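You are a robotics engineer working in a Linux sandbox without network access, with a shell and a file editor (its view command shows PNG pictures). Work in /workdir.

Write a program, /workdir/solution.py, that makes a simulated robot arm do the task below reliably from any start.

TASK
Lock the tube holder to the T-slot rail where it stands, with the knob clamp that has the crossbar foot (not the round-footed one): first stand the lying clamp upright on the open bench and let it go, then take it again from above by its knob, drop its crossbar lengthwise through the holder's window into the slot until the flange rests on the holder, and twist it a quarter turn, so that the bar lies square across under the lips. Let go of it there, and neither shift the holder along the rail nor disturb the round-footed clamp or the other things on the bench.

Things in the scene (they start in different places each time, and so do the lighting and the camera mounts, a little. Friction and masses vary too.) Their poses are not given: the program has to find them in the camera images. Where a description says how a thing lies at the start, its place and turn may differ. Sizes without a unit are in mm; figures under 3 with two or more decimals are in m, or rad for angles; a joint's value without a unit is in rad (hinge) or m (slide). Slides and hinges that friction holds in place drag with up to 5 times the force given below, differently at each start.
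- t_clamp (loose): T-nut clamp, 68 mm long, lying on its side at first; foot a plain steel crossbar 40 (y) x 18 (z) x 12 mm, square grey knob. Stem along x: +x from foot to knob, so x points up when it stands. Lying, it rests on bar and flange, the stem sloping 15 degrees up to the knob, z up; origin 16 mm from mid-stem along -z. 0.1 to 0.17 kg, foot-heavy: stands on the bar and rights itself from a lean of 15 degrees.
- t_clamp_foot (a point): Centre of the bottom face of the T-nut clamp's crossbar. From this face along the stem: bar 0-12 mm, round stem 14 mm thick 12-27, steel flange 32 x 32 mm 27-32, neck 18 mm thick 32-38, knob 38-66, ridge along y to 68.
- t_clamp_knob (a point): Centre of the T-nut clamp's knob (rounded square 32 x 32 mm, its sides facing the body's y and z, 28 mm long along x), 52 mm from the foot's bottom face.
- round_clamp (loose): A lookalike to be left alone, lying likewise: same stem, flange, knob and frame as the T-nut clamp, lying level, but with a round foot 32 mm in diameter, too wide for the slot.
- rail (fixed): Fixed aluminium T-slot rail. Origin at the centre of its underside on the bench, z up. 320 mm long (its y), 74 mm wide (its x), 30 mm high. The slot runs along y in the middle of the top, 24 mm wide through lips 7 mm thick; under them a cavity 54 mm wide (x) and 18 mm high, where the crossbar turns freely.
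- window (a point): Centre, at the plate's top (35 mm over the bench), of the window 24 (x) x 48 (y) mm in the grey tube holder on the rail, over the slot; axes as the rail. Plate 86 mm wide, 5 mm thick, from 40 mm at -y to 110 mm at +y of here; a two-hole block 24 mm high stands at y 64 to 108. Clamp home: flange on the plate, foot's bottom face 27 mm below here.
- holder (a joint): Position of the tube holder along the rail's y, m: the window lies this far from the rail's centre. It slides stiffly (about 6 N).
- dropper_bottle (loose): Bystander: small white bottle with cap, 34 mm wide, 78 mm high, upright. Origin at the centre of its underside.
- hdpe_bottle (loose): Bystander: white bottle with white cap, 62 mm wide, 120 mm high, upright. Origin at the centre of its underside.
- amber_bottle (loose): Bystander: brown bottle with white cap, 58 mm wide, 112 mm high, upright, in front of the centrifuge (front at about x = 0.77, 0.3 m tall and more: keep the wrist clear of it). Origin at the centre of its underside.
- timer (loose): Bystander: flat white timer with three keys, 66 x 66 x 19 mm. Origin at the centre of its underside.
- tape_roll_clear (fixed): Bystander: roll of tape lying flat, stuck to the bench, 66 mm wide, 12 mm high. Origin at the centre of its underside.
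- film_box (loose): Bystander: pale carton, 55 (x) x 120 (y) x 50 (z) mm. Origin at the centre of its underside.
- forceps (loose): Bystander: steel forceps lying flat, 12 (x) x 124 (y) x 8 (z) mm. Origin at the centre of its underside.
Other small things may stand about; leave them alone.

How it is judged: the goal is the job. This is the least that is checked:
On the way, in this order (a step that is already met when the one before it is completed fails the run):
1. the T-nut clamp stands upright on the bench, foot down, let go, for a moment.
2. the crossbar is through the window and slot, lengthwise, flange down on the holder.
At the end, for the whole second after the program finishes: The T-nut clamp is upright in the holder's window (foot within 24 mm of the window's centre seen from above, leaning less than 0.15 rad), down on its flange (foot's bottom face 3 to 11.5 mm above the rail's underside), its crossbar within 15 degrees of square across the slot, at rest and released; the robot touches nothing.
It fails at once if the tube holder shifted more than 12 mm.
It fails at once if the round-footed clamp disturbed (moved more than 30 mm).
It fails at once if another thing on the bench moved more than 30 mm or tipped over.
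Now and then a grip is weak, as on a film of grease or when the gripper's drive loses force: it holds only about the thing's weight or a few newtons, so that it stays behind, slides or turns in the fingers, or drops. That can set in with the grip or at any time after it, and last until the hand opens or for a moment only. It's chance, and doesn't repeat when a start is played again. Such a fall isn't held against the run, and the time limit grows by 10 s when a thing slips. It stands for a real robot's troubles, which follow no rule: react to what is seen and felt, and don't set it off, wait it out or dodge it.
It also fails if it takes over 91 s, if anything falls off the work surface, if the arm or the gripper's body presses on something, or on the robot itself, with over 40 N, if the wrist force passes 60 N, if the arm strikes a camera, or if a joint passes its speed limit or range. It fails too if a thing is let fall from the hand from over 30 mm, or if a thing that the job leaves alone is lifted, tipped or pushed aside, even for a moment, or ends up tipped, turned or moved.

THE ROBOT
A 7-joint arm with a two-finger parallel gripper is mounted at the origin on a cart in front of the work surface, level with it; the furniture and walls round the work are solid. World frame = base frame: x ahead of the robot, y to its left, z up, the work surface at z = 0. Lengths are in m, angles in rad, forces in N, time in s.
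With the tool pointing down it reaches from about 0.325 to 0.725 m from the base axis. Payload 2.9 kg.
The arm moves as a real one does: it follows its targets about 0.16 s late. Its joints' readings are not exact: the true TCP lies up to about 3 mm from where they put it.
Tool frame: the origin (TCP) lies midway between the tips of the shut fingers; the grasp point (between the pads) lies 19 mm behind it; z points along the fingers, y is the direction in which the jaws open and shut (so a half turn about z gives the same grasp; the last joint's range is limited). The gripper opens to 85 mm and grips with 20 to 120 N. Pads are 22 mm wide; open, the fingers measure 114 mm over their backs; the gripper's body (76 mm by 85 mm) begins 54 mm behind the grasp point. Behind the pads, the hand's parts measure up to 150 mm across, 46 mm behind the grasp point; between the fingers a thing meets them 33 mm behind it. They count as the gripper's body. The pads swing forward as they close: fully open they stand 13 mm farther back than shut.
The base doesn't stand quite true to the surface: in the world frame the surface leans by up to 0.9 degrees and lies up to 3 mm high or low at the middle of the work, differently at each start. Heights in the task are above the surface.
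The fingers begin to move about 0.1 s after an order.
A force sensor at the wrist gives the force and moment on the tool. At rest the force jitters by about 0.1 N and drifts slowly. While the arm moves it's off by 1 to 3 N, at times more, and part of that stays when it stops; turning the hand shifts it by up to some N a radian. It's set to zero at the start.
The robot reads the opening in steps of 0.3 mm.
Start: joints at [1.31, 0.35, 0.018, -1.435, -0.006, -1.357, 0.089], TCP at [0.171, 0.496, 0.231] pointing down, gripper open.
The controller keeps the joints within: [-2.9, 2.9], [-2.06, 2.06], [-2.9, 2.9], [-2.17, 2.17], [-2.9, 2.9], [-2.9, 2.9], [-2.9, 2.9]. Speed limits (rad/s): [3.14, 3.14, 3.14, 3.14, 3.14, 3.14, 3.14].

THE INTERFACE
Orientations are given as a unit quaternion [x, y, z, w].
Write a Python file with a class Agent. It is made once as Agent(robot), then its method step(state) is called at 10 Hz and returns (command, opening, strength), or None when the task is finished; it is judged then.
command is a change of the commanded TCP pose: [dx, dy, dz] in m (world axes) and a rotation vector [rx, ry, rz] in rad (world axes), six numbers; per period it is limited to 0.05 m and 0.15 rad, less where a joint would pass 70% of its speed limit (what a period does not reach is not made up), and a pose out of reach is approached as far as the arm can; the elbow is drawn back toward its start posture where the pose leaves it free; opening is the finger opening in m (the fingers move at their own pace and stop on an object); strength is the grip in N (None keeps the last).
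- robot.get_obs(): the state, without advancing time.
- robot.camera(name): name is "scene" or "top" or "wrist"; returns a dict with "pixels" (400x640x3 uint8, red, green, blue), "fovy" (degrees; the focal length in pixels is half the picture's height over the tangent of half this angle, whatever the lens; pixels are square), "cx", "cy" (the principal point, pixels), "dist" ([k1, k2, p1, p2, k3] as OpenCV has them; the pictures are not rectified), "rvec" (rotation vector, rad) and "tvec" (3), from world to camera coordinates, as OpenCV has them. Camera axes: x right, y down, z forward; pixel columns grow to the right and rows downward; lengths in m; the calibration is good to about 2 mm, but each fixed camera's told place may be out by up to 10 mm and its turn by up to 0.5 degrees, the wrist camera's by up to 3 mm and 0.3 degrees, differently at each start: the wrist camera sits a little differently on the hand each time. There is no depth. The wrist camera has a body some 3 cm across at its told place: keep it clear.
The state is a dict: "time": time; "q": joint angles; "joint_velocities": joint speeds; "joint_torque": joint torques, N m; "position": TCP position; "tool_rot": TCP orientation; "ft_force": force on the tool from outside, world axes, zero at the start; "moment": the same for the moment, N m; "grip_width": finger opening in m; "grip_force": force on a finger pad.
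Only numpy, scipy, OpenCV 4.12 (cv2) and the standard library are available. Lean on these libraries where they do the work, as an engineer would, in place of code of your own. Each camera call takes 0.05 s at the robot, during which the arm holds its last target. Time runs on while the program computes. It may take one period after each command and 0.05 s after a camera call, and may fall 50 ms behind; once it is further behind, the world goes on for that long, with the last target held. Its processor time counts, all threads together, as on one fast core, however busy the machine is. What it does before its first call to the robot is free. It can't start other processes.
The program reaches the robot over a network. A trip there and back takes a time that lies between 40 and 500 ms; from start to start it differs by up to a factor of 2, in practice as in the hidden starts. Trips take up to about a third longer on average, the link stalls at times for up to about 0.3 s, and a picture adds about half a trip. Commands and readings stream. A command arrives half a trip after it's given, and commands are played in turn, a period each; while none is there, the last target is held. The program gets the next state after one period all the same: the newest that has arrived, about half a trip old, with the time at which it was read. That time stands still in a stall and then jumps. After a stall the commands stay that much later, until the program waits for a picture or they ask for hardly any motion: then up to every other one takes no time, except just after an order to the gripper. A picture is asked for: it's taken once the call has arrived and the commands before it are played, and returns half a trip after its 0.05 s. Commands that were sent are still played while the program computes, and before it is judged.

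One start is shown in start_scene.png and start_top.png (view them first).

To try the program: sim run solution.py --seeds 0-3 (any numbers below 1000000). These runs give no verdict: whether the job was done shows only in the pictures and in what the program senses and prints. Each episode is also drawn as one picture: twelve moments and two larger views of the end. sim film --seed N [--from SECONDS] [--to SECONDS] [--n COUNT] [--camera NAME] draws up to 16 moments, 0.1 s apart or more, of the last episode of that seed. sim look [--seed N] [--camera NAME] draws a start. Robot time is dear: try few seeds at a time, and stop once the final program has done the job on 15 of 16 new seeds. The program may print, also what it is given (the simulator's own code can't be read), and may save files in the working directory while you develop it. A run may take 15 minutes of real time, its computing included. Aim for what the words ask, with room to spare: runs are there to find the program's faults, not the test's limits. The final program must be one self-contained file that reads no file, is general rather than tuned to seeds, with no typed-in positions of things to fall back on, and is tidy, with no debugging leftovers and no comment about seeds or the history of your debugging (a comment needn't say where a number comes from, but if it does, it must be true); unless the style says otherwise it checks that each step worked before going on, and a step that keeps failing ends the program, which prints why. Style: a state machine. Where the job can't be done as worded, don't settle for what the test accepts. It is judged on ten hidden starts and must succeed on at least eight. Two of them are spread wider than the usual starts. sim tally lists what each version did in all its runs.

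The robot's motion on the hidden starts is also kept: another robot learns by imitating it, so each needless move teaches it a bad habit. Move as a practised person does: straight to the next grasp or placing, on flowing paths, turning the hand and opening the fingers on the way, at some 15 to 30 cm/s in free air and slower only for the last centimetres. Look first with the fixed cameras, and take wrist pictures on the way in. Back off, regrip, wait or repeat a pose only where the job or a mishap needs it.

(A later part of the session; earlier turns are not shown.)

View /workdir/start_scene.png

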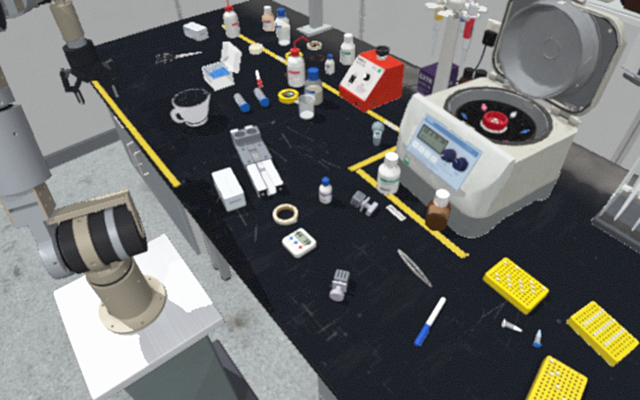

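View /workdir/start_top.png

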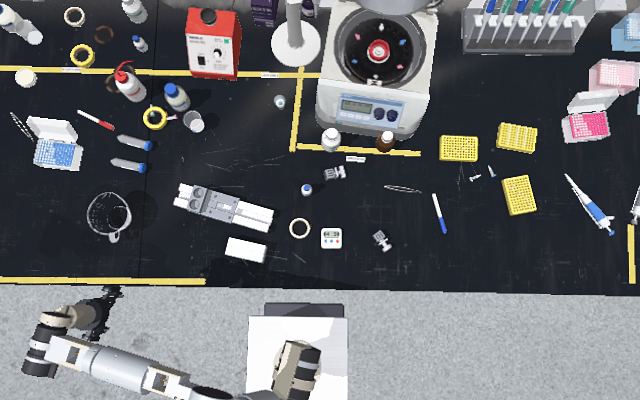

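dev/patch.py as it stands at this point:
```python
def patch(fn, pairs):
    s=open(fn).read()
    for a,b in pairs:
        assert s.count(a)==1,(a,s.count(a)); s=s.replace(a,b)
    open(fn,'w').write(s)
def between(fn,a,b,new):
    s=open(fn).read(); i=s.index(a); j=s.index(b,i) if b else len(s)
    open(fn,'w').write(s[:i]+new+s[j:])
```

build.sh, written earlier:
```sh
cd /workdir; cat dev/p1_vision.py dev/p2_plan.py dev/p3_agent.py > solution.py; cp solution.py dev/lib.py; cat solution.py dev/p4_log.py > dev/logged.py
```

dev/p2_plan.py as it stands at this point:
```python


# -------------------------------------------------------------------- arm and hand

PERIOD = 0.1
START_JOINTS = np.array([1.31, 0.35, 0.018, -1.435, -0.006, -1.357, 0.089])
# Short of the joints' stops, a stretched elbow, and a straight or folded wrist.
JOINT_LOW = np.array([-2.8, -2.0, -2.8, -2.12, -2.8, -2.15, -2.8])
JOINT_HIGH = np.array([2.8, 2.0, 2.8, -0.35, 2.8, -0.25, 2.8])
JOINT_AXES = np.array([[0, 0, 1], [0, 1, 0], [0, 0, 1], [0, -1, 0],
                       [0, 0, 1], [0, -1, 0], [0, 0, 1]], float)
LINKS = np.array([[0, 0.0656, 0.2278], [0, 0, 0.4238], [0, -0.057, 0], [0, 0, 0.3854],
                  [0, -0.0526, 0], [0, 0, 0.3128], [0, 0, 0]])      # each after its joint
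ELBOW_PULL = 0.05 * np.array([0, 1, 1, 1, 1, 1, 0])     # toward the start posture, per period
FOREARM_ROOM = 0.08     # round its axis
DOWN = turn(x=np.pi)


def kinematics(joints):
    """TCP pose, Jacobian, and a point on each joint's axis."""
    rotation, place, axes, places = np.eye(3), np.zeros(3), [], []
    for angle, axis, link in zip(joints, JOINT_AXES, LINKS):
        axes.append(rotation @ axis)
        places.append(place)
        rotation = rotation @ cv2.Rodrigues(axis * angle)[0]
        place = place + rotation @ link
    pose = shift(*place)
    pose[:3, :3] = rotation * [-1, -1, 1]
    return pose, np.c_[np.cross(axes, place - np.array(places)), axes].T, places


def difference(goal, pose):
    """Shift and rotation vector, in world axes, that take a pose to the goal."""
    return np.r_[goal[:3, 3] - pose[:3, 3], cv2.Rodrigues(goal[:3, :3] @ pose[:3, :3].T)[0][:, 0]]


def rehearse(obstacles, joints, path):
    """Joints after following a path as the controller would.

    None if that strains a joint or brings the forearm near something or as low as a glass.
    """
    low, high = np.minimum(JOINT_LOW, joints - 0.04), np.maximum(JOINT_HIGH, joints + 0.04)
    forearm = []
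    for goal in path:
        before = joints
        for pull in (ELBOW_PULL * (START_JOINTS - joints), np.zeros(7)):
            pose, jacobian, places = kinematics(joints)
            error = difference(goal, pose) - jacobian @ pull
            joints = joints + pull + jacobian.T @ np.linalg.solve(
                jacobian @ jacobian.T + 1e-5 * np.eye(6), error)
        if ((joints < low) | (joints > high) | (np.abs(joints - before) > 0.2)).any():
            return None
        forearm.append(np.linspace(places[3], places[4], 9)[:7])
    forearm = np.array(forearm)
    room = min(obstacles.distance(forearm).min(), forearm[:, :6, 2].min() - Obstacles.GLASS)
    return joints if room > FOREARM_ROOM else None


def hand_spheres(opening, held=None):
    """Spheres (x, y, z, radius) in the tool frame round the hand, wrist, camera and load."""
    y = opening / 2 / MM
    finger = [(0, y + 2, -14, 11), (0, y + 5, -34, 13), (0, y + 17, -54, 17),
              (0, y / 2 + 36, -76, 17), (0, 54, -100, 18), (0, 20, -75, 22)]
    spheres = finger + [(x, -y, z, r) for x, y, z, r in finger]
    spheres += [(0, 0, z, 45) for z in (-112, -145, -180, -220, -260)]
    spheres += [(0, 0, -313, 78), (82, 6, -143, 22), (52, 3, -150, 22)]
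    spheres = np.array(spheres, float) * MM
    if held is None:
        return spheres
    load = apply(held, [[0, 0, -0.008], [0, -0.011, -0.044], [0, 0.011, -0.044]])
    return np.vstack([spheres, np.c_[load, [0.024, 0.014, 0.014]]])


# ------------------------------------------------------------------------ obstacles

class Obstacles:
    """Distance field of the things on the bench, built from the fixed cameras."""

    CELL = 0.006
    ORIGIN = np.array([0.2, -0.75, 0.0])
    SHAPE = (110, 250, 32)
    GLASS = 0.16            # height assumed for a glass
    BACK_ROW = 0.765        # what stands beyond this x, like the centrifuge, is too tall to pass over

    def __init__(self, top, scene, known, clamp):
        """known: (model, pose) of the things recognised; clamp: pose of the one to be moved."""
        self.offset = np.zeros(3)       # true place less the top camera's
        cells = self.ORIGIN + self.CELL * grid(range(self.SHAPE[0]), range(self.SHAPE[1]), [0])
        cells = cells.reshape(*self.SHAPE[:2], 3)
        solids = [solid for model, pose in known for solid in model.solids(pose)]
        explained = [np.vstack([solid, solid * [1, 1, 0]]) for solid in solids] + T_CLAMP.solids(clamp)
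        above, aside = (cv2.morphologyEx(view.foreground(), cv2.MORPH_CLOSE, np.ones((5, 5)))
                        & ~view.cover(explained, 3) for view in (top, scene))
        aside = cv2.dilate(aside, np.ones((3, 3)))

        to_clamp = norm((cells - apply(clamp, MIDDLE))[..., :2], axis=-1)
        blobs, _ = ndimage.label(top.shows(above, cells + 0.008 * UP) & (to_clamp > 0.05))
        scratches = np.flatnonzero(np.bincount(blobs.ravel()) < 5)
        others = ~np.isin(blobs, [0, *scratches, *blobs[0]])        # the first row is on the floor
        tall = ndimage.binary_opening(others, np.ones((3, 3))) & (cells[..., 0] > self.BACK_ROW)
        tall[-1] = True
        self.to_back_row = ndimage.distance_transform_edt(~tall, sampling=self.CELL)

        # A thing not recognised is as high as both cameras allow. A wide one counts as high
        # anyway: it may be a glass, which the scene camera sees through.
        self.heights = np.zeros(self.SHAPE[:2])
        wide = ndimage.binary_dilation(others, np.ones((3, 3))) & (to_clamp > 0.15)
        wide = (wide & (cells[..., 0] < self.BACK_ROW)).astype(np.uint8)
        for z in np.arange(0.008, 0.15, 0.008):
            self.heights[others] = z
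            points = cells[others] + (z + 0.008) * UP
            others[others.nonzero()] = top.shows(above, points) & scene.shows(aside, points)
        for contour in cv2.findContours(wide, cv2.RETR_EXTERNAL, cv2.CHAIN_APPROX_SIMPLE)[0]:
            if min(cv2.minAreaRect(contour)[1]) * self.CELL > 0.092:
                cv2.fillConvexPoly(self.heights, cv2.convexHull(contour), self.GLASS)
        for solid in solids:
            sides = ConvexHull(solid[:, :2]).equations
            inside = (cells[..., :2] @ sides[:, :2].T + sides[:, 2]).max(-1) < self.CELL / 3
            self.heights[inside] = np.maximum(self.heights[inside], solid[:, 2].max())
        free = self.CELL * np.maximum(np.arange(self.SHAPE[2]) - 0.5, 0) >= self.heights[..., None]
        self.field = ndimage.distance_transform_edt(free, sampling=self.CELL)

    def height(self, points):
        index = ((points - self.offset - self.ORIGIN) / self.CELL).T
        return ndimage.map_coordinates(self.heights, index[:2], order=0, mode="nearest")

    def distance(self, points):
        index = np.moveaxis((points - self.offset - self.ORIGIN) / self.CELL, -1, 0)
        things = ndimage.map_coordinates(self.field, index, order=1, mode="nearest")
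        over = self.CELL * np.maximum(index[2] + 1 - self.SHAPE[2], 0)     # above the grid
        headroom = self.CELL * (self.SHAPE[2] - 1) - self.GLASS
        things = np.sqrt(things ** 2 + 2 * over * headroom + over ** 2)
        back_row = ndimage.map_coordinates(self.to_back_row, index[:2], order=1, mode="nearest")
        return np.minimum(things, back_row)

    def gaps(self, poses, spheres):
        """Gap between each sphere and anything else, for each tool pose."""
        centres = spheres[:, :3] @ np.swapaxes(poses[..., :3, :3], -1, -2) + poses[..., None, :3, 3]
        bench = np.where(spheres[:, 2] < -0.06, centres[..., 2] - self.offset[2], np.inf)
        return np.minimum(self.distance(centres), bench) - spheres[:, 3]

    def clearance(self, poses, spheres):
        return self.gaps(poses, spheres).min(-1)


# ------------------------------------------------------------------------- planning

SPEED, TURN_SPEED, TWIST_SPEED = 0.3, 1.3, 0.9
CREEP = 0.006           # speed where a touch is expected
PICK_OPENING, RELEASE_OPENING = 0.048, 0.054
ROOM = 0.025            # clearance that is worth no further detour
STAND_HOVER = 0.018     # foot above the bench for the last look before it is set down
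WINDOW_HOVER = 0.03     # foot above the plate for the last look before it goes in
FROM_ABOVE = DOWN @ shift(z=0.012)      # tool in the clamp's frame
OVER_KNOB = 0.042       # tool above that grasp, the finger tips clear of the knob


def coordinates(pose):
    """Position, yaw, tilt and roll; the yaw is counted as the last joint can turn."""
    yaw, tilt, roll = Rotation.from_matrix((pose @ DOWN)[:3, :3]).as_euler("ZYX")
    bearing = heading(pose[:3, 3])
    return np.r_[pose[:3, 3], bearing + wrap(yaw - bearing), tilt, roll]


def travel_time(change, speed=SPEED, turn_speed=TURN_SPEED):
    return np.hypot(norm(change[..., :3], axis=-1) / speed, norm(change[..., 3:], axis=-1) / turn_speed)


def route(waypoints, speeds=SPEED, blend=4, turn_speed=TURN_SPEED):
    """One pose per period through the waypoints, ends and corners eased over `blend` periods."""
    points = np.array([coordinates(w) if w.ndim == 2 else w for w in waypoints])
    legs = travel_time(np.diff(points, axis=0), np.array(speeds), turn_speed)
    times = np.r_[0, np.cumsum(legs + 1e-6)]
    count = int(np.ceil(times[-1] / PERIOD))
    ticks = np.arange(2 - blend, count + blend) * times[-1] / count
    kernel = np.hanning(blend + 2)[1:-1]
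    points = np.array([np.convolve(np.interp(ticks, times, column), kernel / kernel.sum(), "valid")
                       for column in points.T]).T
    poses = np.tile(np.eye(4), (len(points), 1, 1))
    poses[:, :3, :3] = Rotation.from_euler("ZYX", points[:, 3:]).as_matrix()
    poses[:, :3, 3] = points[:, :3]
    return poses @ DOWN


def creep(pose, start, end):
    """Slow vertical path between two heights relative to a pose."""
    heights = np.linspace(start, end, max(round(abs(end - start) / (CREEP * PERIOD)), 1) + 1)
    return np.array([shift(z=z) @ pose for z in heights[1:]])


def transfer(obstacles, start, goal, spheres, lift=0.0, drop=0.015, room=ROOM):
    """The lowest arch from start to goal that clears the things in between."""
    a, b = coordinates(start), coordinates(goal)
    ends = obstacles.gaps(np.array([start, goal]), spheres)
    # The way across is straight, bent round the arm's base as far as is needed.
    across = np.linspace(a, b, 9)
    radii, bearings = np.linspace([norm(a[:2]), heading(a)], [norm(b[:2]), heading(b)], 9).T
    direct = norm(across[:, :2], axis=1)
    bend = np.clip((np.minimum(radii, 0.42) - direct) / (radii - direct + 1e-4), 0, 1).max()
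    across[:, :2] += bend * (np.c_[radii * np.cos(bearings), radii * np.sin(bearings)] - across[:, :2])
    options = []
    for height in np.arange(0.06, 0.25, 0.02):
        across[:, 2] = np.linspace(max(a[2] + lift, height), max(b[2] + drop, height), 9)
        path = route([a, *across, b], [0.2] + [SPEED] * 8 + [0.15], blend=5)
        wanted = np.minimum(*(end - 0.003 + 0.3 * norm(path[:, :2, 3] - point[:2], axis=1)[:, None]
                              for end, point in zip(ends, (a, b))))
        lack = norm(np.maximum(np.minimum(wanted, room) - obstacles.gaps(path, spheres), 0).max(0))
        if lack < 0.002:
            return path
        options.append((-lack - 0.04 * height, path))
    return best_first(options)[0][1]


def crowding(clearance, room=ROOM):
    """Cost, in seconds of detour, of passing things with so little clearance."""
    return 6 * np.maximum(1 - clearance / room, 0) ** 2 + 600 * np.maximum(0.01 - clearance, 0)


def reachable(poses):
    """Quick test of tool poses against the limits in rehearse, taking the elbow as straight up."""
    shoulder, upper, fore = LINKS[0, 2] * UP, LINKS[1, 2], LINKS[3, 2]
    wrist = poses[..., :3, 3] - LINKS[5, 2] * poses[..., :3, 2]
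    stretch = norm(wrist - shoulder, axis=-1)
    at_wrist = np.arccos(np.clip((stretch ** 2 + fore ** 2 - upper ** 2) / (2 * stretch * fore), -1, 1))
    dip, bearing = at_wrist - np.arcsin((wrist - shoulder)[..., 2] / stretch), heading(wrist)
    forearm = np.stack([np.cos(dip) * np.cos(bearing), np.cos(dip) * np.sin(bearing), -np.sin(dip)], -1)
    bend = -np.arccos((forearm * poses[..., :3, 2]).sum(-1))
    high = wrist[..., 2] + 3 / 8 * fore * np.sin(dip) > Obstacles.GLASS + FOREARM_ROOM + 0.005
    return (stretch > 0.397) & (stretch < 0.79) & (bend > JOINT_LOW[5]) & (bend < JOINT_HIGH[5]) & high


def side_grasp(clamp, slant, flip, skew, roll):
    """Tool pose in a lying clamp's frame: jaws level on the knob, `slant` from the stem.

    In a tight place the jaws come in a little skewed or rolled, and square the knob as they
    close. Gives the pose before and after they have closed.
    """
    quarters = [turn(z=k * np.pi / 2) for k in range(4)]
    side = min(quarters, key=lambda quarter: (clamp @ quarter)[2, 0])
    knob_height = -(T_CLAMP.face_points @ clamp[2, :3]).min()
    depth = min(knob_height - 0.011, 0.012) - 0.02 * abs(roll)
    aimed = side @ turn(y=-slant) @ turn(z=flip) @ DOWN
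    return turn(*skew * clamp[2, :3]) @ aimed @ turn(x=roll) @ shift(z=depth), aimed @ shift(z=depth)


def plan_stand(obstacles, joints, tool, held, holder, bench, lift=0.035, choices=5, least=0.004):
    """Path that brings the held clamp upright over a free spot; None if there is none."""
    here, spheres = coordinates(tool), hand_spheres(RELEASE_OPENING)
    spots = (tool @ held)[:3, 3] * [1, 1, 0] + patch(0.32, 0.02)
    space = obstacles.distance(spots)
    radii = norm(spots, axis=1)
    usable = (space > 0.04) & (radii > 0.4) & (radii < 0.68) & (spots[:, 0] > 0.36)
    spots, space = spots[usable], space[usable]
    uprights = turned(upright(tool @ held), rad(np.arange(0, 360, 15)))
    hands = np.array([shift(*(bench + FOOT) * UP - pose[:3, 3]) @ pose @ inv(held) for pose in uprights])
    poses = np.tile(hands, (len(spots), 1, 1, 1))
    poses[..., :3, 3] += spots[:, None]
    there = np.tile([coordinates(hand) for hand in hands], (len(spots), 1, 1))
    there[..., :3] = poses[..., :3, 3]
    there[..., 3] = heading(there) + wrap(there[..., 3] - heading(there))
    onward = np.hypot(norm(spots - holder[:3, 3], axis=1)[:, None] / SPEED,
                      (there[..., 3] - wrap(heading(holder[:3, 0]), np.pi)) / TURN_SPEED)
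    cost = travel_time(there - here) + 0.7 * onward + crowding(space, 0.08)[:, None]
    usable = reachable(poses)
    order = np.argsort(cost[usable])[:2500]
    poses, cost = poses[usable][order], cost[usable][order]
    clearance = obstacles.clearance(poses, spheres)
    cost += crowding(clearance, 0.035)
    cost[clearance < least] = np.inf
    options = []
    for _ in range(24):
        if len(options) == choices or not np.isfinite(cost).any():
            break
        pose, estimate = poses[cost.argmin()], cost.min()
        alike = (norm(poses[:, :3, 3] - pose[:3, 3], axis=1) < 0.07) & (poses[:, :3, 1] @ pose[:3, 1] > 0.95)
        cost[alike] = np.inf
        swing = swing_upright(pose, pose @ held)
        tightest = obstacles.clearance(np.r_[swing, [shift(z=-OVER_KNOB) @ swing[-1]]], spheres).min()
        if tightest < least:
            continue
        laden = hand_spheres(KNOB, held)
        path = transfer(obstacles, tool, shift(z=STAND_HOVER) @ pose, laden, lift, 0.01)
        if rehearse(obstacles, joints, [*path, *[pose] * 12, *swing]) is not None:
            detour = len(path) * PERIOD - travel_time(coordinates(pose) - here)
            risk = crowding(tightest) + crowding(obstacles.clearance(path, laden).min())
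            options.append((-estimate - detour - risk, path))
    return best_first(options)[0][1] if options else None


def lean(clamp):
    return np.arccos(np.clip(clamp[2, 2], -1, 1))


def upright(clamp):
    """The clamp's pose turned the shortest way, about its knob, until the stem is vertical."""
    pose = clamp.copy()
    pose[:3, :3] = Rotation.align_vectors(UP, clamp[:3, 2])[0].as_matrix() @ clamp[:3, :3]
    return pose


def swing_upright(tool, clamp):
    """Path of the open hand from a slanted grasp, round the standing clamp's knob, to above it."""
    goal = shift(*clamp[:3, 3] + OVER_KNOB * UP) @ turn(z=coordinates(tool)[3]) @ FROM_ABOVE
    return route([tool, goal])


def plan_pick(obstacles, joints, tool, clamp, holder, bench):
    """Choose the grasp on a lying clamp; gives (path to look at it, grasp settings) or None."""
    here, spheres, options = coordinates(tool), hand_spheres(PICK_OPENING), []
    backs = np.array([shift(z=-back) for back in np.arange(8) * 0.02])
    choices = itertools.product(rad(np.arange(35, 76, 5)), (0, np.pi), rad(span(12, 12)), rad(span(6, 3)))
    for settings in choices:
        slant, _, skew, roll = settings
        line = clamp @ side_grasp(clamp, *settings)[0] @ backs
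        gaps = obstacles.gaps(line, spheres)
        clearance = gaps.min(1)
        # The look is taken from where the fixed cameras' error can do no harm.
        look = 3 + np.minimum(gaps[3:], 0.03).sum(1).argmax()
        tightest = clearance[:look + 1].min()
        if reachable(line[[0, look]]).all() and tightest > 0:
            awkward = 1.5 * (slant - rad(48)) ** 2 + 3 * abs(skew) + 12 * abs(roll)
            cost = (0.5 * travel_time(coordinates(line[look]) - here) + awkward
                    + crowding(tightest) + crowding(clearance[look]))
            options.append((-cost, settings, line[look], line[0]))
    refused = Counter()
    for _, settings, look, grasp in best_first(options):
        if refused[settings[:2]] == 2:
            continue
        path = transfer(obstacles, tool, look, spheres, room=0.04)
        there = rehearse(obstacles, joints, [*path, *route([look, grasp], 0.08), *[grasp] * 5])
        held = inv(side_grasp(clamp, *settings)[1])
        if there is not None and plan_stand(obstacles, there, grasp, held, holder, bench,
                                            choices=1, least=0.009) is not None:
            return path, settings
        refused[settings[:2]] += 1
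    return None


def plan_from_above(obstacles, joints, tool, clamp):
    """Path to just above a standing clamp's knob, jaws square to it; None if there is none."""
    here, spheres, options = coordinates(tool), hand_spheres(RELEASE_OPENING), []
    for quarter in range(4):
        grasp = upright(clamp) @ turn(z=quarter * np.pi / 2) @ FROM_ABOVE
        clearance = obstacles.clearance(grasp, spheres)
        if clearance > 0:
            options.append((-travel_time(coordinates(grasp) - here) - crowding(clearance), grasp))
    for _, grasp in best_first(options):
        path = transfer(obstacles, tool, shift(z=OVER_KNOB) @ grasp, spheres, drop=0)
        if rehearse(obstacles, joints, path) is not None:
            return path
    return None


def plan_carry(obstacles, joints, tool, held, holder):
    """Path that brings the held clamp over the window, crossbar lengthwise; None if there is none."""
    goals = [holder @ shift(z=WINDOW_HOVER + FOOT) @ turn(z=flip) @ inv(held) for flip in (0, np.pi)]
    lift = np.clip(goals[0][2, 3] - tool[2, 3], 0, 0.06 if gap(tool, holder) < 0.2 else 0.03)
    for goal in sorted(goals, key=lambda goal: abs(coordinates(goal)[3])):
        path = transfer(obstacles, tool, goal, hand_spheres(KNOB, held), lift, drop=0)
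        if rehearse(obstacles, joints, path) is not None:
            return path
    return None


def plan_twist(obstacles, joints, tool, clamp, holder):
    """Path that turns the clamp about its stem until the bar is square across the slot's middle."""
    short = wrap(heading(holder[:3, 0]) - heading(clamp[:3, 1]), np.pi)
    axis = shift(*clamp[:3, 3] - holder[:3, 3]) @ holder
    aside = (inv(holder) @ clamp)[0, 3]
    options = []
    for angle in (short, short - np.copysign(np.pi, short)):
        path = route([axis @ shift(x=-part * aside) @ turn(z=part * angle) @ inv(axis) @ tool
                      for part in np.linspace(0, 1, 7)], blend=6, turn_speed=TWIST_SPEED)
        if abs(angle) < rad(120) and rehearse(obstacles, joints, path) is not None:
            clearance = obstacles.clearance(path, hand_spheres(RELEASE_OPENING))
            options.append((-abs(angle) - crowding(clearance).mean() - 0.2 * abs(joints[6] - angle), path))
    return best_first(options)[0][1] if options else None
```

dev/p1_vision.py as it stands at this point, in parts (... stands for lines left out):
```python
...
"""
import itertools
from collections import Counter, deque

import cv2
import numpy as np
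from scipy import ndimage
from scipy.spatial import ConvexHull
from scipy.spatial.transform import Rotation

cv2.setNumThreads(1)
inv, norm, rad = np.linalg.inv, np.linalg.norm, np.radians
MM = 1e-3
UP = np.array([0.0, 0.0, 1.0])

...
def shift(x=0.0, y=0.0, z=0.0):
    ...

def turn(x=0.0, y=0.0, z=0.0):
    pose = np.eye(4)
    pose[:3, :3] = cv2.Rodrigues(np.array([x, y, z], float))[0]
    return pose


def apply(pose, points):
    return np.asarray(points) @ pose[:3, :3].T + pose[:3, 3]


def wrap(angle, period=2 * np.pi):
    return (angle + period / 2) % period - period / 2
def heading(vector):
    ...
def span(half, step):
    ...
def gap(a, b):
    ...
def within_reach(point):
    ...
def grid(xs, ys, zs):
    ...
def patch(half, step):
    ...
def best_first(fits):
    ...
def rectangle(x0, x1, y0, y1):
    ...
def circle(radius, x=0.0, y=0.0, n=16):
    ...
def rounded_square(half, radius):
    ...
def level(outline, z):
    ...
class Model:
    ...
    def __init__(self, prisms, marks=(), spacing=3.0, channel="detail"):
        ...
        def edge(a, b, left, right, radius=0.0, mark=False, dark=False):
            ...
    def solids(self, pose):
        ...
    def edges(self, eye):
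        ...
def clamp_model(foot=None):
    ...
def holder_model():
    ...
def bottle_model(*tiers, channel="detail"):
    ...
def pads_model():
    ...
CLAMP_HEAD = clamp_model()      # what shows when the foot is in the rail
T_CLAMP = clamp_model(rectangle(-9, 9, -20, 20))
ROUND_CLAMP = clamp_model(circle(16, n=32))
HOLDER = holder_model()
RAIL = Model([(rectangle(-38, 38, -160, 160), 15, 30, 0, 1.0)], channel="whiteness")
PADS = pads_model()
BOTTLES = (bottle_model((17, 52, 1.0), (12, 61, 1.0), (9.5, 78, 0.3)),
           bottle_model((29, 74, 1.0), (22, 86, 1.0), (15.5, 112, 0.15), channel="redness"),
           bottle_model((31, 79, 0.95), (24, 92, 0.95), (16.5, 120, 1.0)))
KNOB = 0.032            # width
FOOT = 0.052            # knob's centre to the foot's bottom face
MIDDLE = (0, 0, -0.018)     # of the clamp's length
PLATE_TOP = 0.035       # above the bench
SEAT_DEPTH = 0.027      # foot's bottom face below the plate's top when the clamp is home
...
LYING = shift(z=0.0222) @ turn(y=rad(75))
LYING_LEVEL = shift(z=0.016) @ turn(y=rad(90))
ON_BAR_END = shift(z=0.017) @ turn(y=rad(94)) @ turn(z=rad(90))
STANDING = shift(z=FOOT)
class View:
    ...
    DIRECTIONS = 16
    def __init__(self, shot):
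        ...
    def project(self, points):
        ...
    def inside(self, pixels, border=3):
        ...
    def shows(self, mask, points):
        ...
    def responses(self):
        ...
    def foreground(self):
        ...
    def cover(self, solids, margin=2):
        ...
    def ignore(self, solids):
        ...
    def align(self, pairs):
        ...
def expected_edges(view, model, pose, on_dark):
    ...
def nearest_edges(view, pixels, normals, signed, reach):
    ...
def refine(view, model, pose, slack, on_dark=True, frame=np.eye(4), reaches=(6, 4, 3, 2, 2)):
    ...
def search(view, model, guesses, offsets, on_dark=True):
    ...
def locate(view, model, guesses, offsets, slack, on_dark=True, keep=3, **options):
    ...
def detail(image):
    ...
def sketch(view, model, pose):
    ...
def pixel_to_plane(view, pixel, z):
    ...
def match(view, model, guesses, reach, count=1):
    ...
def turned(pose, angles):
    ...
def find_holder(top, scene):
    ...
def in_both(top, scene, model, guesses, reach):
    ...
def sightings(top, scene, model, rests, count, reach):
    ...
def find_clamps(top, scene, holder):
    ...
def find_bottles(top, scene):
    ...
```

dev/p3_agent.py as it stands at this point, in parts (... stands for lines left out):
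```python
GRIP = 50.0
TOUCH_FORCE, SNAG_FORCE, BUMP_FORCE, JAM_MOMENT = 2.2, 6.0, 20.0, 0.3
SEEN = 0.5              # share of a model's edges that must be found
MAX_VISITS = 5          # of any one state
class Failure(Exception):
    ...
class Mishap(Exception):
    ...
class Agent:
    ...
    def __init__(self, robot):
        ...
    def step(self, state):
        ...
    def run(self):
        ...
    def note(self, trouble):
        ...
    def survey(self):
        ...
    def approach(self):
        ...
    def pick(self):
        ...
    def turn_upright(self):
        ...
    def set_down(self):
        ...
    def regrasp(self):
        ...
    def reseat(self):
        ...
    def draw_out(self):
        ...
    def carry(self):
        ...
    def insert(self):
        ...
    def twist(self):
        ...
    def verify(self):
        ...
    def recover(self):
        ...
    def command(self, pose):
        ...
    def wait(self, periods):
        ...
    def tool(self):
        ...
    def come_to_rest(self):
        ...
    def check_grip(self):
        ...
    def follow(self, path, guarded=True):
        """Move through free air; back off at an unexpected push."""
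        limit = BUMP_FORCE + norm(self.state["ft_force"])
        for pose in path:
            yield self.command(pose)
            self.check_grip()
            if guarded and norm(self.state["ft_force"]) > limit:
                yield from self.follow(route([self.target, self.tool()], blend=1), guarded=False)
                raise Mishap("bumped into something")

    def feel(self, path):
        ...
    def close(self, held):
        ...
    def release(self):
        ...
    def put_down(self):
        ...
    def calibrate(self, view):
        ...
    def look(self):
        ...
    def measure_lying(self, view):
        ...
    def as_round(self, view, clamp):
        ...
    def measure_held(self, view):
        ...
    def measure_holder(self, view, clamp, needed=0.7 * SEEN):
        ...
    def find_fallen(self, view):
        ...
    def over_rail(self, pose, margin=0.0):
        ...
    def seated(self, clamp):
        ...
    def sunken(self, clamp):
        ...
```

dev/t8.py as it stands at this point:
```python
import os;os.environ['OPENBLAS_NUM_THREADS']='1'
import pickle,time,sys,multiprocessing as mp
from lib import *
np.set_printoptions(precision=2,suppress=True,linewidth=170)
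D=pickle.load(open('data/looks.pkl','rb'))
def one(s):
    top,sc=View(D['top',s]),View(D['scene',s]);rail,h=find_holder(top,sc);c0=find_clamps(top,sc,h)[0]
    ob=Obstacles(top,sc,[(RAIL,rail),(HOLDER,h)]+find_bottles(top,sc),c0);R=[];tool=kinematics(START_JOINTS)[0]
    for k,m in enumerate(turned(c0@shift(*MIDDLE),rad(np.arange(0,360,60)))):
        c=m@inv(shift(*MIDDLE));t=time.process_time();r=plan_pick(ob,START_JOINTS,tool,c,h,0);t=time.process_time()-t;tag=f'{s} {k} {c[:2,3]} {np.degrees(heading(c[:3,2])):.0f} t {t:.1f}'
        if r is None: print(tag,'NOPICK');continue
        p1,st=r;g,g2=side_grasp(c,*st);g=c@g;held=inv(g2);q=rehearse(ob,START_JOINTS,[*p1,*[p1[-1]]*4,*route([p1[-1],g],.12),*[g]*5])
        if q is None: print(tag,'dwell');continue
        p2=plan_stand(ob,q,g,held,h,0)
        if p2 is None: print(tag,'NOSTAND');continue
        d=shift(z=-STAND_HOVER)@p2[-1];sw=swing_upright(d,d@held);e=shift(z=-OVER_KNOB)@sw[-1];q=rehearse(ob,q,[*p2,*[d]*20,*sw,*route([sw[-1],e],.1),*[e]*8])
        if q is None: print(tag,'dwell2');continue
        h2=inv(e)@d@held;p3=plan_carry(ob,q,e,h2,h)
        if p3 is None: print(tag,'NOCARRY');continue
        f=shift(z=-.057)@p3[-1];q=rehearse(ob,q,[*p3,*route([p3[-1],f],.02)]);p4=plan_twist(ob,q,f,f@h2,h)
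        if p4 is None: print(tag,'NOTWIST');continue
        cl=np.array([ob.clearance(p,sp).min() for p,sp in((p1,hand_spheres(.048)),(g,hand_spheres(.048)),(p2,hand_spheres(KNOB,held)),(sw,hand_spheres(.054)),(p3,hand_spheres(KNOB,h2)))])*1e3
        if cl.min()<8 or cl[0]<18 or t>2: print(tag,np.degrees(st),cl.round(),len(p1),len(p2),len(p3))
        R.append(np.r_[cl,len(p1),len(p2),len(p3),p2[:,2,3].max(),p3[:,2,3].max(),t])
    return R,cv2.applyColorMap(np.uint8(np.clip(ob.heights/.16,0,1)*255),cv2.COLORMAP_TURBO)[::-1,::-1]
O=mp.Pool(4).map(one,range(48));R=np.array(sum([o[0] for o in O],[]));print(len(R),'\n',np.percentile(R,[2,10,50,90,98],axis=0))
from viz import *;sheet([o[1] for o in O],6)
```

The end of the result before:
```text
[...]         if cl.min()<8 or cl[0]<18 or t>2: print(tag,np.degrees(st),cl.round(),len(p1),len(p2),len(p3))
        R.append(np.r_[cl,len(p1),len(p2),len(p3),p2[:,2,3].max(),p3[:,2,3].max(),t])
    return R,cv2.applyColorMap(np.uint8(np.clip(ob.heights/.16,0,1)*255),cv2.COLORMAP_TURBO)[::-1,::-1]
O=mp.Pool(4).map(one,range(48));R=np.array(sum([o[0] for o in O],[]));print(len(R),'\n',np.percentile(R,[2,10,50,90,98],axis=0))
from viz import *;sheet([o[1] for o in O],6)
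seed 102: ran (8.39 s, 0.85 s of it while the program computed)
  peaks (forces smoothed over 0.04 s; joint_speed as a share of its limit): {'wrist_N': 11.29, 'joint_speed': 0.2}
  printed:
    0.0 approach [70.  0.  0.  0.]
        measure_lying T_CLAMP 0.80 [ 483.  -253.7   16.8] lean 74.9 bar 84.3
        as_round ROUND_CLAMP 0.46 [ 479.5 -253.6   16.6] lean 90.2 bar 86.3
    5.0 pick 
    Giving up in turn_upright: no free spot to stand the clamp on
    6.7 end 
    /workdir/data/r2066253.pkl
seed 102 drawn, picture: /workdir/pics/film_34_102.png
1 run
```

```bash
cd /workdir && cat > dev/t10.py <<'E'
import pickle,time,sys
import lib
from lib import *
np.set_printoptions(precision=2,suppress=True,linewidth=170)
D=pickle.load(open(sys.argv[1],'rb'))
top,sc=View(D['pics'][0]),View(D['pics'][1]);rail,h=find_holder(top,sc);c0=find_clamps(top,sc,h)[0]
ob=Obstacles(top,sc,[(RAIL,rail),(HOLDER,h)]+find_bottles(top,sc),c0)
def reh(obstacles, joints, path):
    low, high = np.minimum(JOINT_LOW, joints - 0.04), np.maximum(JOINT_HIGH, joints + 0.04)
    forearm = []; tag=f"{sys._getframe(1).f_code.co_name} {coordinates(path[-1])} n={len(path)}"
    for i,goal in enumerate(path):
        before = joints
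        for pull in (ELBOW_PULL * (START_JOINTS - joints), np.zeros(7)):
            pose, jacobian, places = kinematics(joints)
            error = difference(goal, pose) - jacobian @ pull
            joints = joints + pull + jacobian.T @ np.linalg.solve(jacobian @ jacobian.T + 1e-5 * np.eye(6), error)
        if ((joints < low) | (joints > high) | (np.abs(joints - before) > 0.2)).any():
            print(tag,'joint',i,joints,np.abs(joints-before).max().round(2)); return None
        forearm.append(np.linspace(places[3], places[4], 9)[:7])
    forearm = np.array(forearm)
    r=obstacles.distance(forearm).min(), forearm[:, :6, 2].min() - Obstacles.GLASS
    print(tag,'room',np.array(r)*1e3,joints)
    return joints if min(r) > FOREARM_ROOM else None
lib.rehearse=reh
p,st=plan_pick(ob,START_JOINTS,kinematics(START_JOINTS)[0],c0,h,0); print(np.degrees(st))
c=[f for f in D['fits'] if f[1]=='measure_lying'][0][4]; ob.offset=apply(c,MIDDLE)-apply(c0,MIDDLE)
L=[l for l in D['log'] if l[2]=='pick'][-1]; print('real',L[0]['q'],coordinates(L[1]),c[2,3]-.0222)
r=plan_stand(ob,L[0]['q'],L[1],inv(side_grasp(c,*st)[1]),h,c[2,3]-.0222); print(None if r is None else (len(r),coordinates(r[-1])))
E
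python3 dev/t10.py data/r2066253.pkl
```

```text
plan_pick [ 0.49 -0.25  0.01 -0.07  0.17 -0.  ] n=51 room [237.29 239.37] [-0.28  0.76 -0.12 -1.43  0.03 -1.12 -0.32]
plan_stand [ 0.65  0.03  0.08 -0.59 -0.   -0.  ] n=58 joint 18 [ 0.37  0.35 -0.39 -1.9  -0.28 -0.38  0.65] 0.22
plan_stand [ 0.51 -0.27  0.08  0.19  0.   -0.  ] n=42 joint 9 [-0.65  0.39  0.13 -1.89  0.48 -0.5  -0.99] 0.23
plan_stand [ 0.61  0.01  0.08 -1.12  0.   -0.  ] n=58 joint 16 [ 0.21  0.32 -0.31 -1.82 -0.18 -0.63  0.62] 0.22
plan_stand [ 0.43 -0.25  0.08  0.45  0.   -0.  ] n=43 joint 9 [-0.66  0.36  0.1  -1.93  0.47 -0.58 -1.1 ] 0.25
plan_stand [ 0.47 -0.33  0.08  0.19  0.   -0.  ] n=42 joint 9 [-0.74  0.4   0.14 -1.88  0.51 -0.54 -1.09] 0.25
plan_stand [ 0.51 -0.27  0.08  0.72  0.   -0.  ] n=43 joint 9 [-0.7   0.43  0.16 -1.81  0.43 -0.66 -1.17] 0.23
plan_stand [ 0.39 -0.33  0.08  0.19  0.   -0.  ] n=43 joint 9 [-0.7   0.36  0.07 -1.92  0.47 -0.57 -1.06] 0.23
plan_stand [ 0.47 -0.33  0.08  0.72  0.   -0.  ] n=44 joint 9 [-0.7   0.44  0.12 -1.78  0.38 -0.7  -1.13] 0.22
plan_stand [ 0.43 -0.25  0.08  0.98  0.   -0.  ] n=45 joint 9 [-0.64  0.4   0.1  -1.84  0.35 -0.71 -1.14] 0.22
plan_stand [ 0.37 -0.29  0.08  0.72  0.   -0.  ] n=44 joint 8 [-0.57  0.4   0.02 -1.85  0.29 -0.71 -0.96] 0.21
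plan_stand [ 0.59  0.07  0.08 -0.59  0.   -0.  ] n=55 joint 16 [ 0.39  0.31 -0.38 -1.99 -0.27 -0.38  0.63] 0.24
plan_stand [ 0.43 -0.39  0.08 -0.07  0.   -0.  ] n=43 joint 10 [-0.85  0.38  0.15 -1.92  0.61 -0.47 -1.14] 0.24
plan_stand [ 0.61 -0.01  0.08 -1.64  0.   -0.  ] n=60 joint 16 [ 0.18  0.36 -0.31 -1.74 -0.14 -0.75  0.71] 0.21
plan_stand [ 0.41 -0.37  0.08  0.72  0.   -0.  ] n=44 joint 8 [-0.62  0.45  0.04 -1.77  0.28 -0.74 -0.98] 0.2
plan_stand [ 0.53 -0.37  0.08 -0.07  0.   -0.  ] n=43 joint 11 [-0.92  0.44  0.31 -1.89  0.7  -0.36 -1.21] 0.25
plan_stand [ 0.51 -0.27  0.08  1.24  0.   -0.  ] n=46 joint 10 [-0.73  0.47  0.19 -1.74  0.38 -0.78 -1.32] 0.21
plan_stand [ 0.37 -0.43  0.08 -0.07  0.   -0.  ] n=44 joint 10 [-0.84  0.38  0.09 -1.91  0.55 -0.53 -1.12] 0.22
plan_stand [ 0.37 -0.43  0.08  0.45  0.   -0.  ] n=44 joint 9 [-0.79  0.43  0.08 -1.81  0.42 -0.69 -1.17] 0.22
plan_stand [ 0.37 -0.21  0.08  0.98  0.   -0.  ] n=45 joint 9 [-0.63  0.35  0.09 -1.92  0.38 -0.69 -1.17] 0.24
plan_stand [ 0.37 -0.29  0.08  1.24  0.   -0.  ] n=46 joint 8 [-0.56  0.43  0.04 -1.79  0.22 -0.78 -1.  ] 0.2
plan_stand [ 0.43 -0.33  0.08  1.24  0.   -0.  ] n=46 joint 9 [-0.69  0.45  0.11 -1.76  0.3  -0.79 -1.2 ] 0.22
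plan_stand [ 0.67  0.07  0.08  0.45  0.   -0.  ] n=59 joint 21 [-0.38  0.27  0.32 -1.92  0.73 -0.31 -1.04] 0.2
plan_stand [ 0.43 -0.25  0.08  1.5   0.   -0.  ] n=47 joint 9 [-0.62  0.43  0.11 -1.79  0.27 -0.79 -1.19] 0.21
plan_stand [ 0.37 -0.37  0.08  1.24  0.   -0.  ] n=47 joint 9 [-0.68  0.44  0.08 -1.77  0.28 -0.8  -1.18] 0.21
plan_pick [ 0.49 -0.25  0.01 -0.07  0.09 -0.  ] n=51 room [241.08 247.48] [-0.28  0.72 -0.14 -1.51  0.08 -1.01 -0.36]
plan_stand [ 0.63  0.01  0.08 -0.86  0.   -0.  ] n=58 joint 16 [ 0.31  0.32 -0.39 -1.91 -0.24 -0.43  0.63] 0.25
plan_stand [ 0.51 -0.27  0.08  0.19  0.   -0.  ] n=43 joint 8 [-0.59  0.4   0.07 -1.88  0.44 -0.51 -0.91] 0.21
plan_stand [ 0.43 -0.25  0.08  0.45  0.   -0.  ] n=44 joint 8 [-0.6   0.37  0.06 -1.91  0.42 -0.58 -1.  ] 0.23
plan_stand [ 0.47 -0.33  0.08  0.19  0.   -0.  ] n=43 joint 8 [-0.66  0.4   0.08 -1.87  0.47 -0.54 -1.  ] 0.23
plan_stand [ 0.51 -0.27  0.08  0.72  0.   -0.  ] n=44 joint 8 [-0.64  0.43  0.11 -1.82  0.41 -0.64 -1.07] 0.23
plan_stand [ 0.39 -0.33  0.08  0.19  0.   -0.  ] n=44 joint 8 [-0.63  0.37  0.03 -1.91  0.43 -0.57 -0.96] 0.22
plan_stand [ 0.43 -0.25  0.08  0.98  0.   -0.  ] n=46 joint 8 [-0.59  0.41  0.06 -1.84  0.34 -0.69 -1.04] 0.22
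plan_stand [ 0.45 -0.33  0.08  0.72  0.   -0.  ] n=45 joint 8 [-0.64  0.43  0.07 -1.81  0.37 -0.67 -1.05] 0.22
plan_stand [ 0.37 -0.29  0.08  0.72  0.   -0.  ] n=45 joint 8 [-0.65  0.37  0.06 -1.89  0.41 -0.65 -1.1 ] 0.24
plan_stand [ 0.43 -0.39  0.08 -0.07  0.   -0.  ] n=44 joint 9 [-0.77  0.38  0.11 -1.92  0.57 -0.47 -1.07] 0.23
plan_stand [ 0.61 -0.01  0.08 -1.38  0.   -0.  ] n=60 joint 15 [ 0.13  0.32 -0.3  -1.8  -0.11 -0.66  0.5 ] 0.21
plan_stand [ 0.39 -0.37  0.08  0.72  0.   -0.  ] n=45 joint 8 [-0.7   0.42  0.07 -1.83  0.4  -0.68 -1.13] 0.24
plan_stand [ 0.53 -0.37  0.08 -0.07  0.   -0.  ] n=44 joint 10 [-0.86  0.43  0.25 -1.89  0.67 -0.37 -1.16] 0.24
plan_stand [ 0.37 -0.43  0.08 -0.07  0.   -0.  ] n=45 joint 9 [-0.77  0.38  0.06 -1.91  0.52 -0.53 -1.06] 0.22
plan_stand [ 0.37 -0.21  0.08  0.98  0.   -0.  ] n=46 joint 8 [-0.58  0.36  0.05 -1.9   0.37 -0.67 -1.07] 0.23
plan_stand [ 0.51 -0.25  0.08  1.24  0.   -0.  ] n=47 joint 9 [-0.68  0.45  0.15 -1.78  0.39 -0.73 -1.23] 0.21
plan_stand [ 0.37 -0.29  0.08  1.24  0.   -0.  ] n=47 joint 8 [-0.63  0.41  0.06 -1.83  0.33 -0.73 -1.13] 0.23
plan_stand [ 0.43 -0.25  0.08  1.5   0.   -0.  ] n=48 joint 8 [-0.58  0.43  0.07 -1.79  0.28 -0.76 -1.09] 0.21
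plan_stand [ 0.59  0.07  0.08 -0.59  0.   -0.  ] n=56 joint 15 [ 0.31  0.28 -0.35 -2.   -0.18 -0.36  0.47] 0.23
plan_stand [ 0.37 -0.45  0.08  0.45  0.   -0.  ] n=46 joint 9 [-0.82  0.42  0.1  -1.82  0.47 -0.67 -1.21] 0.22
plan_stand [ 0.37 -0.51  0.08 -0.07  0.   -0.  ] n=46 joint 10 [-0.93  0.42  0.13 -1.85  0.6  -0.55 -1.22] 0.21
plan_stand [ 0.43 -0.33  0.08  1.24  0.   -0.  ] n=47 joint 8 [-0.63  0.44  0.07 -1.77  0.31 -0.75 -1.1 ] 0.22
plan_stand [ 0.39 -0.53  0.08  0.45  0.   -0.  ] n=51 room [242.4  115.58] [-0.88  0.76  0.04 -1.17 -0.03 -1.21 -1.3 ]
[70.  0.  0.  0.]
real [-0.27  0.72 -0.19 -1.51  0.12 -1.   -0.38] [ 0.48 -0.25  0.01 -0.1   0.09  0.  ] -0.0054403423996229015
plan_stand [ 0.66  0.03  0.08 -0.62  0.   -0.  ] n=57 joint 17 [ 0.54  0.46 -0.59 -1.94 -0.19 -0.2   0.65] 0.2
plan_stand [ 0.5  -0.27  0.08  0.17  0.   -0.  ] n=43 joint 8 [-0.56  0.41  0.02 -1.88  0.44 -0.52 -0.9 ] 0.2
plan_stand [ 0.42 -0.25  0.08  0.43  0.   -0.  ] n=44 joint 8 [-0.57  0.38  0.01 -1.91  0.43 -0.59 -0.98] 0.22
plan_stand [ 0.46 -0.33  0.08  0.17  0.   -0.  ] n=43 joint 8 [-0.63  0.41  0.03 -1.87  0.47 -0.55 -0.98] 0.23
plan_stand [ 0.5  -0.27  0.08  0.69  0.   -0.  ] n=45 joint 9 [-0.69  0.42  0.12 -1.84  0.49 -0.62 -1.19] 0.24
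plan_stand [ 0.38 -0.33  0.08  0.17  0.   -0.  ] n=44 joint 8 [-0.6   0.38 -0.02 -1.9   0.43 -0.58 -0.94] 0.21
plan_stand [ 0.62 -0.01  0.08 -1.14  0.   -0.  ] n=60 joint 16 [ 0.23  0.32 -0.38 -1.86 -0.16 -0.55  0.57] 0.23
plan_stand [ 0.42 -0.25  0.08  0.95  0.   -0.  ] n=46 joint 8 [-0.56  0.41  0.01 -1.84  0.35 -0.69 -1.02] 0.21
plan_stand [ 0.46 -0.33  0.08  0.69  0.   -0.  ] n=45 joint 8 [-0.61  0.44  0.02 -1.79  0.37 -0.68 -1.01] 0.21
plan_stand [ 0.36 -0.29  0.08  0.69  0.   -0.  ] n=45 joint 8 [-0.62  0.38  0.01 -1.89  0.41 -0.66 -1.07] 0.24
plan_stand [ 0.42 -0.39  0.08 -0.1   0.   -0.  ] n=44 joint 9 [-0.74  0.39  0.06 -1.91  0.57 -0.48 -1.06] 0.23
plan_stand [ 0.4  -0.37  0.08  0.69  0.   -0.  ] n=45 joint 8 [-0.66  0.43  0.03 -1.81  0.39 -0.69 -1.09] 0.23
plan_stand [ 0.52 -0.37  0.08 -0.1   0.   -0.  ] n=44 joint 10 [-0.84  0.42  0.21 -1.9   0.69 -0.38 -1.16] 0.25
plan_stand [ 0.36 -0.43  0.08 -0.1   0.   -0.  ] n=45 joint 9 [-0.74  0.39  0.02 -1.9   0.53 -0.53 -1.05] 0.21
plan_stand [ 0.5  -0.25  0.08  1.21  0.   -0.  ] n=47 joint 9 [-0.66  0.44  0.11 -1.79  0.4  -0.72 -1.22] 0.22
plan_stand [ 0.36 -0.21  0.08  0.95  0.   -0.  ] n=46 joint 8 [-0.55  0.37  0.   -1.9   0.37 -0.67 -1.05] 0.23
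plan_stand [ 0.36 -0.43  0.08  0.43  0.   -0.  ] n=46 joint 9 [-0.77  0.42  0.05 -1.84  0.48 -0.66 -1.18] 0.23
plan_stand [ 0.36 -0.29  0.08  1.21  0.   -0.  ] n=48 joint 8 [-0.55  0.42 -0.01 -1.82  0.29 -0.74 -1.02] 0.21
plan_stand [ 0.42 -0.25  0.08  1.48  0.   -0.  ] n=49 joint 9 [-0.63  0.42  0.07 -1.81  0.35 -0.75 -1.21] 0.21
plan_stand [ 0.58  0.07  0.08 -0.62  0.   -0.  ] n=55 joint 15 [ 0.45  0.35 -0.5  -2.04 -0.15 -0.26  0.52] 0.22
plan_stand [ 0.36 -0.51  0.08 -0.1   0.   -0.  ] n=47 joint 11 [-0.98  0.43  0.13 -1.87  0.68 -0.54 -1.32] 0.21
plan_stand [ 0.36 -0.51  0.08  0.43  0.   -0.  ] n=47 joint 10 [-0.92  0.46  0.11 -1.78  0.54 -0.7  -1.35] 0.21
plan_stand [ 0.36 -0.21  0.08  1.48  0.   -0.  ] n=49 joint 9 [-0.62  0.38  0.06 -1.88  0.38 -0.73 -1.24] 0.22
plan_stand [ 0.38 -0.53  0.08 -0.62  0.   -0.  ] n=49 joint 14 [-1.16  0.38  0.29 -1.97  0.96 -0.27 -1.38] 0.27
None
```

```bash
cd /workdir && python3 - <<'E'
import sys; sys.path.insert(0,'dev')
from patch import *
between('dev/p2_plan.py','def rehearse(','def hand_spheres(','''def track(joints, path):
    """Joints, and a point on each one's axis, as the controller would follow a path."""
    for goal in path:
        for pull in (ELBOW_PULL * (START_JOINTS - joints), np.zeros(7)):
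            pose, jacobian, places = kinematics(joints)
            error = difference(goal, pose) - jacobian @ pull
            joints = joints + pull + jacobian.T @ np.linalg.solve(
                jacobian @ jacobian.T + 1e-5 * np.eye(6), error)
        yield joints, places


def rehearse(obstacles, joints, path):
    """Joints after following a path.

    None if that strains a joint or brings the forearm near something or as low as a glass.
    """
    low, high = np.minimum(JOINT_LOW, joints - 0.04), np.maximum(JOINT_HIGH, joints + 0.04)
    forearm = []
    for joints, places in track(joints, path):
        if ((joints < low) | (joints > high)).any():
            return None
        forearm.append(np.linspace(places[3], places[4], 9)[:7])
    forearm = np.array(forearm)
    room = min(obstacles.distance(forearm).min(), forearm[:, :6, 2].min() - Obstacles.GLASS)
    return joints if room > FOREARM_ROOM else None


def paced(joints, start, path):
    """The path from `start`, slowed where a joint would have to turn too fast."""
    poses = np.array([start, *path])
    steps = np.abs(np.diff([angles for angles, _ in track(joints, poses)], axis=0)).max(1)
    if steps.max() < JOINT_STEP:
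        return path
    stretch = ndimage.maximum_filter1d(np.maximum(steps / JOINT_STEP, 1), 3)
    times = np.r_[0, np.cumsum(ndimage.uniform_filter1d(stretch, 3))]
    ticks = np.linspace(0, times[-1], int(np.ceil(times[-1])) + 1)[1:]
    places = interp1d(times, poses[:, :3, 3], axis=0)(ticks)
    return as_poses(places, Slerp(times, Rotation.from_matrix(poses[:, :3, :3]))(ticks))


''')
patch('dev/p1_vision.py',[
("from scipy.spatial import ConvexHull\nfrom scipy.spatial.transform import Rotation","from scipy.interpolate import interp1d\nfrom scipy.spatial import ConvexHull\nfrom scipy.spatial.transform import Rotation, Slerp"),
("def apply(pose, points):","""def as_poses(places, rotations):
    poses = np.tile(np.eye(4), (len(places), 1, 1))
    poses[:, :3, :3], poses[:, :3, 3] = rotations.as_matrix(), places
    return poses


def apply(pose, points):"""),
])
patch('dev/p2_plan.py',[
("FOREARM_ROOM = 0.08 ","JOINT_STEP = 0.16       # most that a joint is asked to turn in a period\nFOREARM_ROOM = 0.08 "),
("""    poses = np.tile(np.eye(4), (len(points), 1, 1))
    poses[:, :3, :3] = Rotation.from_euler("ZYX", points[:, 3:]).as_matrix()
    poses[:, :3, 3] = points[:, :3]
    return poses @ DOWN
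""","""    return as_poses(points[:, :3], Rotation.from_euler("ZYX", points[:, 3:])) @ DOWN
"""),
('''def plan_stand(obstacles, joints, tool, held, holder, bench, lift=0.035, choices=5, least=0.004):
    """Path that brings the held clamp upright over a free spot; None if there is none."""
''','''def plan_stand(obstacles, joints, tool, held, holder, bench, lift=0.035, preview=False):
    """Path that brings the held clamp upright over a free spot; None if there is none.

    A preview asks only whether a way is easily found, with room to spare.
    """
    tries, choices, least = (10, 1, 0.009) if preview else (60, 5, 0.004)
'''),
("    for _ in range(24):\n","    for _ in range(tries):\n"),
("""        if there is not None and plan_stand(obstacles, there, grasp, held, holder, bench,
                                            choices=1, least=0.009) is not None:""","""        if there is not None and plan_stand(obstacles, there, grasp, held, holder, bench,
                                            preview=True) is not None:"""),
])
patch('dev/p3_agent.py',[
("""        for pose in path:
            yield self.command(pose)
            self.check_grip()
            if guarded""","""        for pose in paced(self.state["q"], self.target, path):
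            yield self.command(pose)
            self.check_grip()
            if guarded"""),
])
# stress test: perturb the clamp between planning and grasping, and pace the paths
patch('dev/t8.py',[
("p1,st=r;g,g2=side_grasp(c,*st)","p1,st=r;rng=np.random.default_rng(s*10+k);ob.offset=rng.normal(0,[.006,.006,.003]);c=turned(shift(*ob.offset)@c,[rng.normal(0,.05)])[0];g,g2=side_grasp(c,*st)"),
("c=m@inv(shift(*MIDDLE));","ob.offset=np.zeros(3);c=m@inv(shift(*MIDDLE));"),
("p2=plan_stand(ob,q,g,held,h,0)","t2=time.process_time();p2=plan_stand(ob,q,g,held,h,ob.offset[2]);t2=time.process_time()-t2"),
("d=shift(z=-STAND_HOVER)@p2[-1];","p2=paced(q,g,p2);d=shift(z=-STAND_HOVER)@p2[-1];"),
("p3[:,2,3].max(),t])","p3[:,2,3].max(),t,t2,np.degrees(st[0]),len(p1)+len(p2)+len(sw)+len(p3)])"),
])
E
sh dev/build.sh; time python3 dev/t8.py
```

```text
12 2 [ 0.5  -0.23] 140 t 0.1 dwell
14 2 [ 0.56 -0.28] -46 t 0.1 dwell
33 0 [ 0.67 -0.18] -134 t 0.4 NOPICK
33 2 [ 0.7  -0.17] -14 t 0.1 [ 75.   0. -12.   3.] [10.  2.  6. 36. 24.] 37 38 36
46 5 [ 0.59 -0.24] -40 t 0.2 dwell
15 1 [ 0.69 -0.14] 0 t 0.1 [ 75.   0. -12.   6.] [10. 10. 15. 36. 26.] 35 30 31
32 2 [ 0.57 -0.03] 176 t 0.3 [ 65. 180.  12.   0.] [39.  7.  9. 15. 24.] 29 25 17
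32 4 [ 0.59 -0.05] -64 t 0.1 [ 50. 180.  12.   0.] [13.  9.  9. 37. 21.] 33 18 27
44 1 [ 0.65 -0.21] 154 t 0.1 dwell
44 4 [ 0.68 -0.23] -26 t 0.2 [ 75.   0. -12.   0.] [ 8.  9.  9. 35. 25.] 39 29 32
283 
 [[ 18.89   9.86   9.95  14.8   17.03  30.    18.    17.     0.07   0.1    0.11   0.08  43.2   80.  ]
 [ 31.62  14.14  14.86  27.57  19.14  32.    18.    20.     0.07   0.12   0.11   0.08  50.    85.  ]
 [ 41.22  27.75  27.04  37.02  22.87  36.    20.    27.     0.07   0.14   0.13   0.1   55.    95.  ]
 [ 47.22  58.07  42.38  49.3   25.81  41.    27.8   33.     0.1    0.16   0.16   0.13  75.   107.  ]
 [ 54.81  60.2   54.77  61.49  28.08  45.    39.72  36.     0.15   0.2    0.26   0.27  75.   124.36]]

real	0m31.988s
user	1m57.012s
sys	0m1.082s
```

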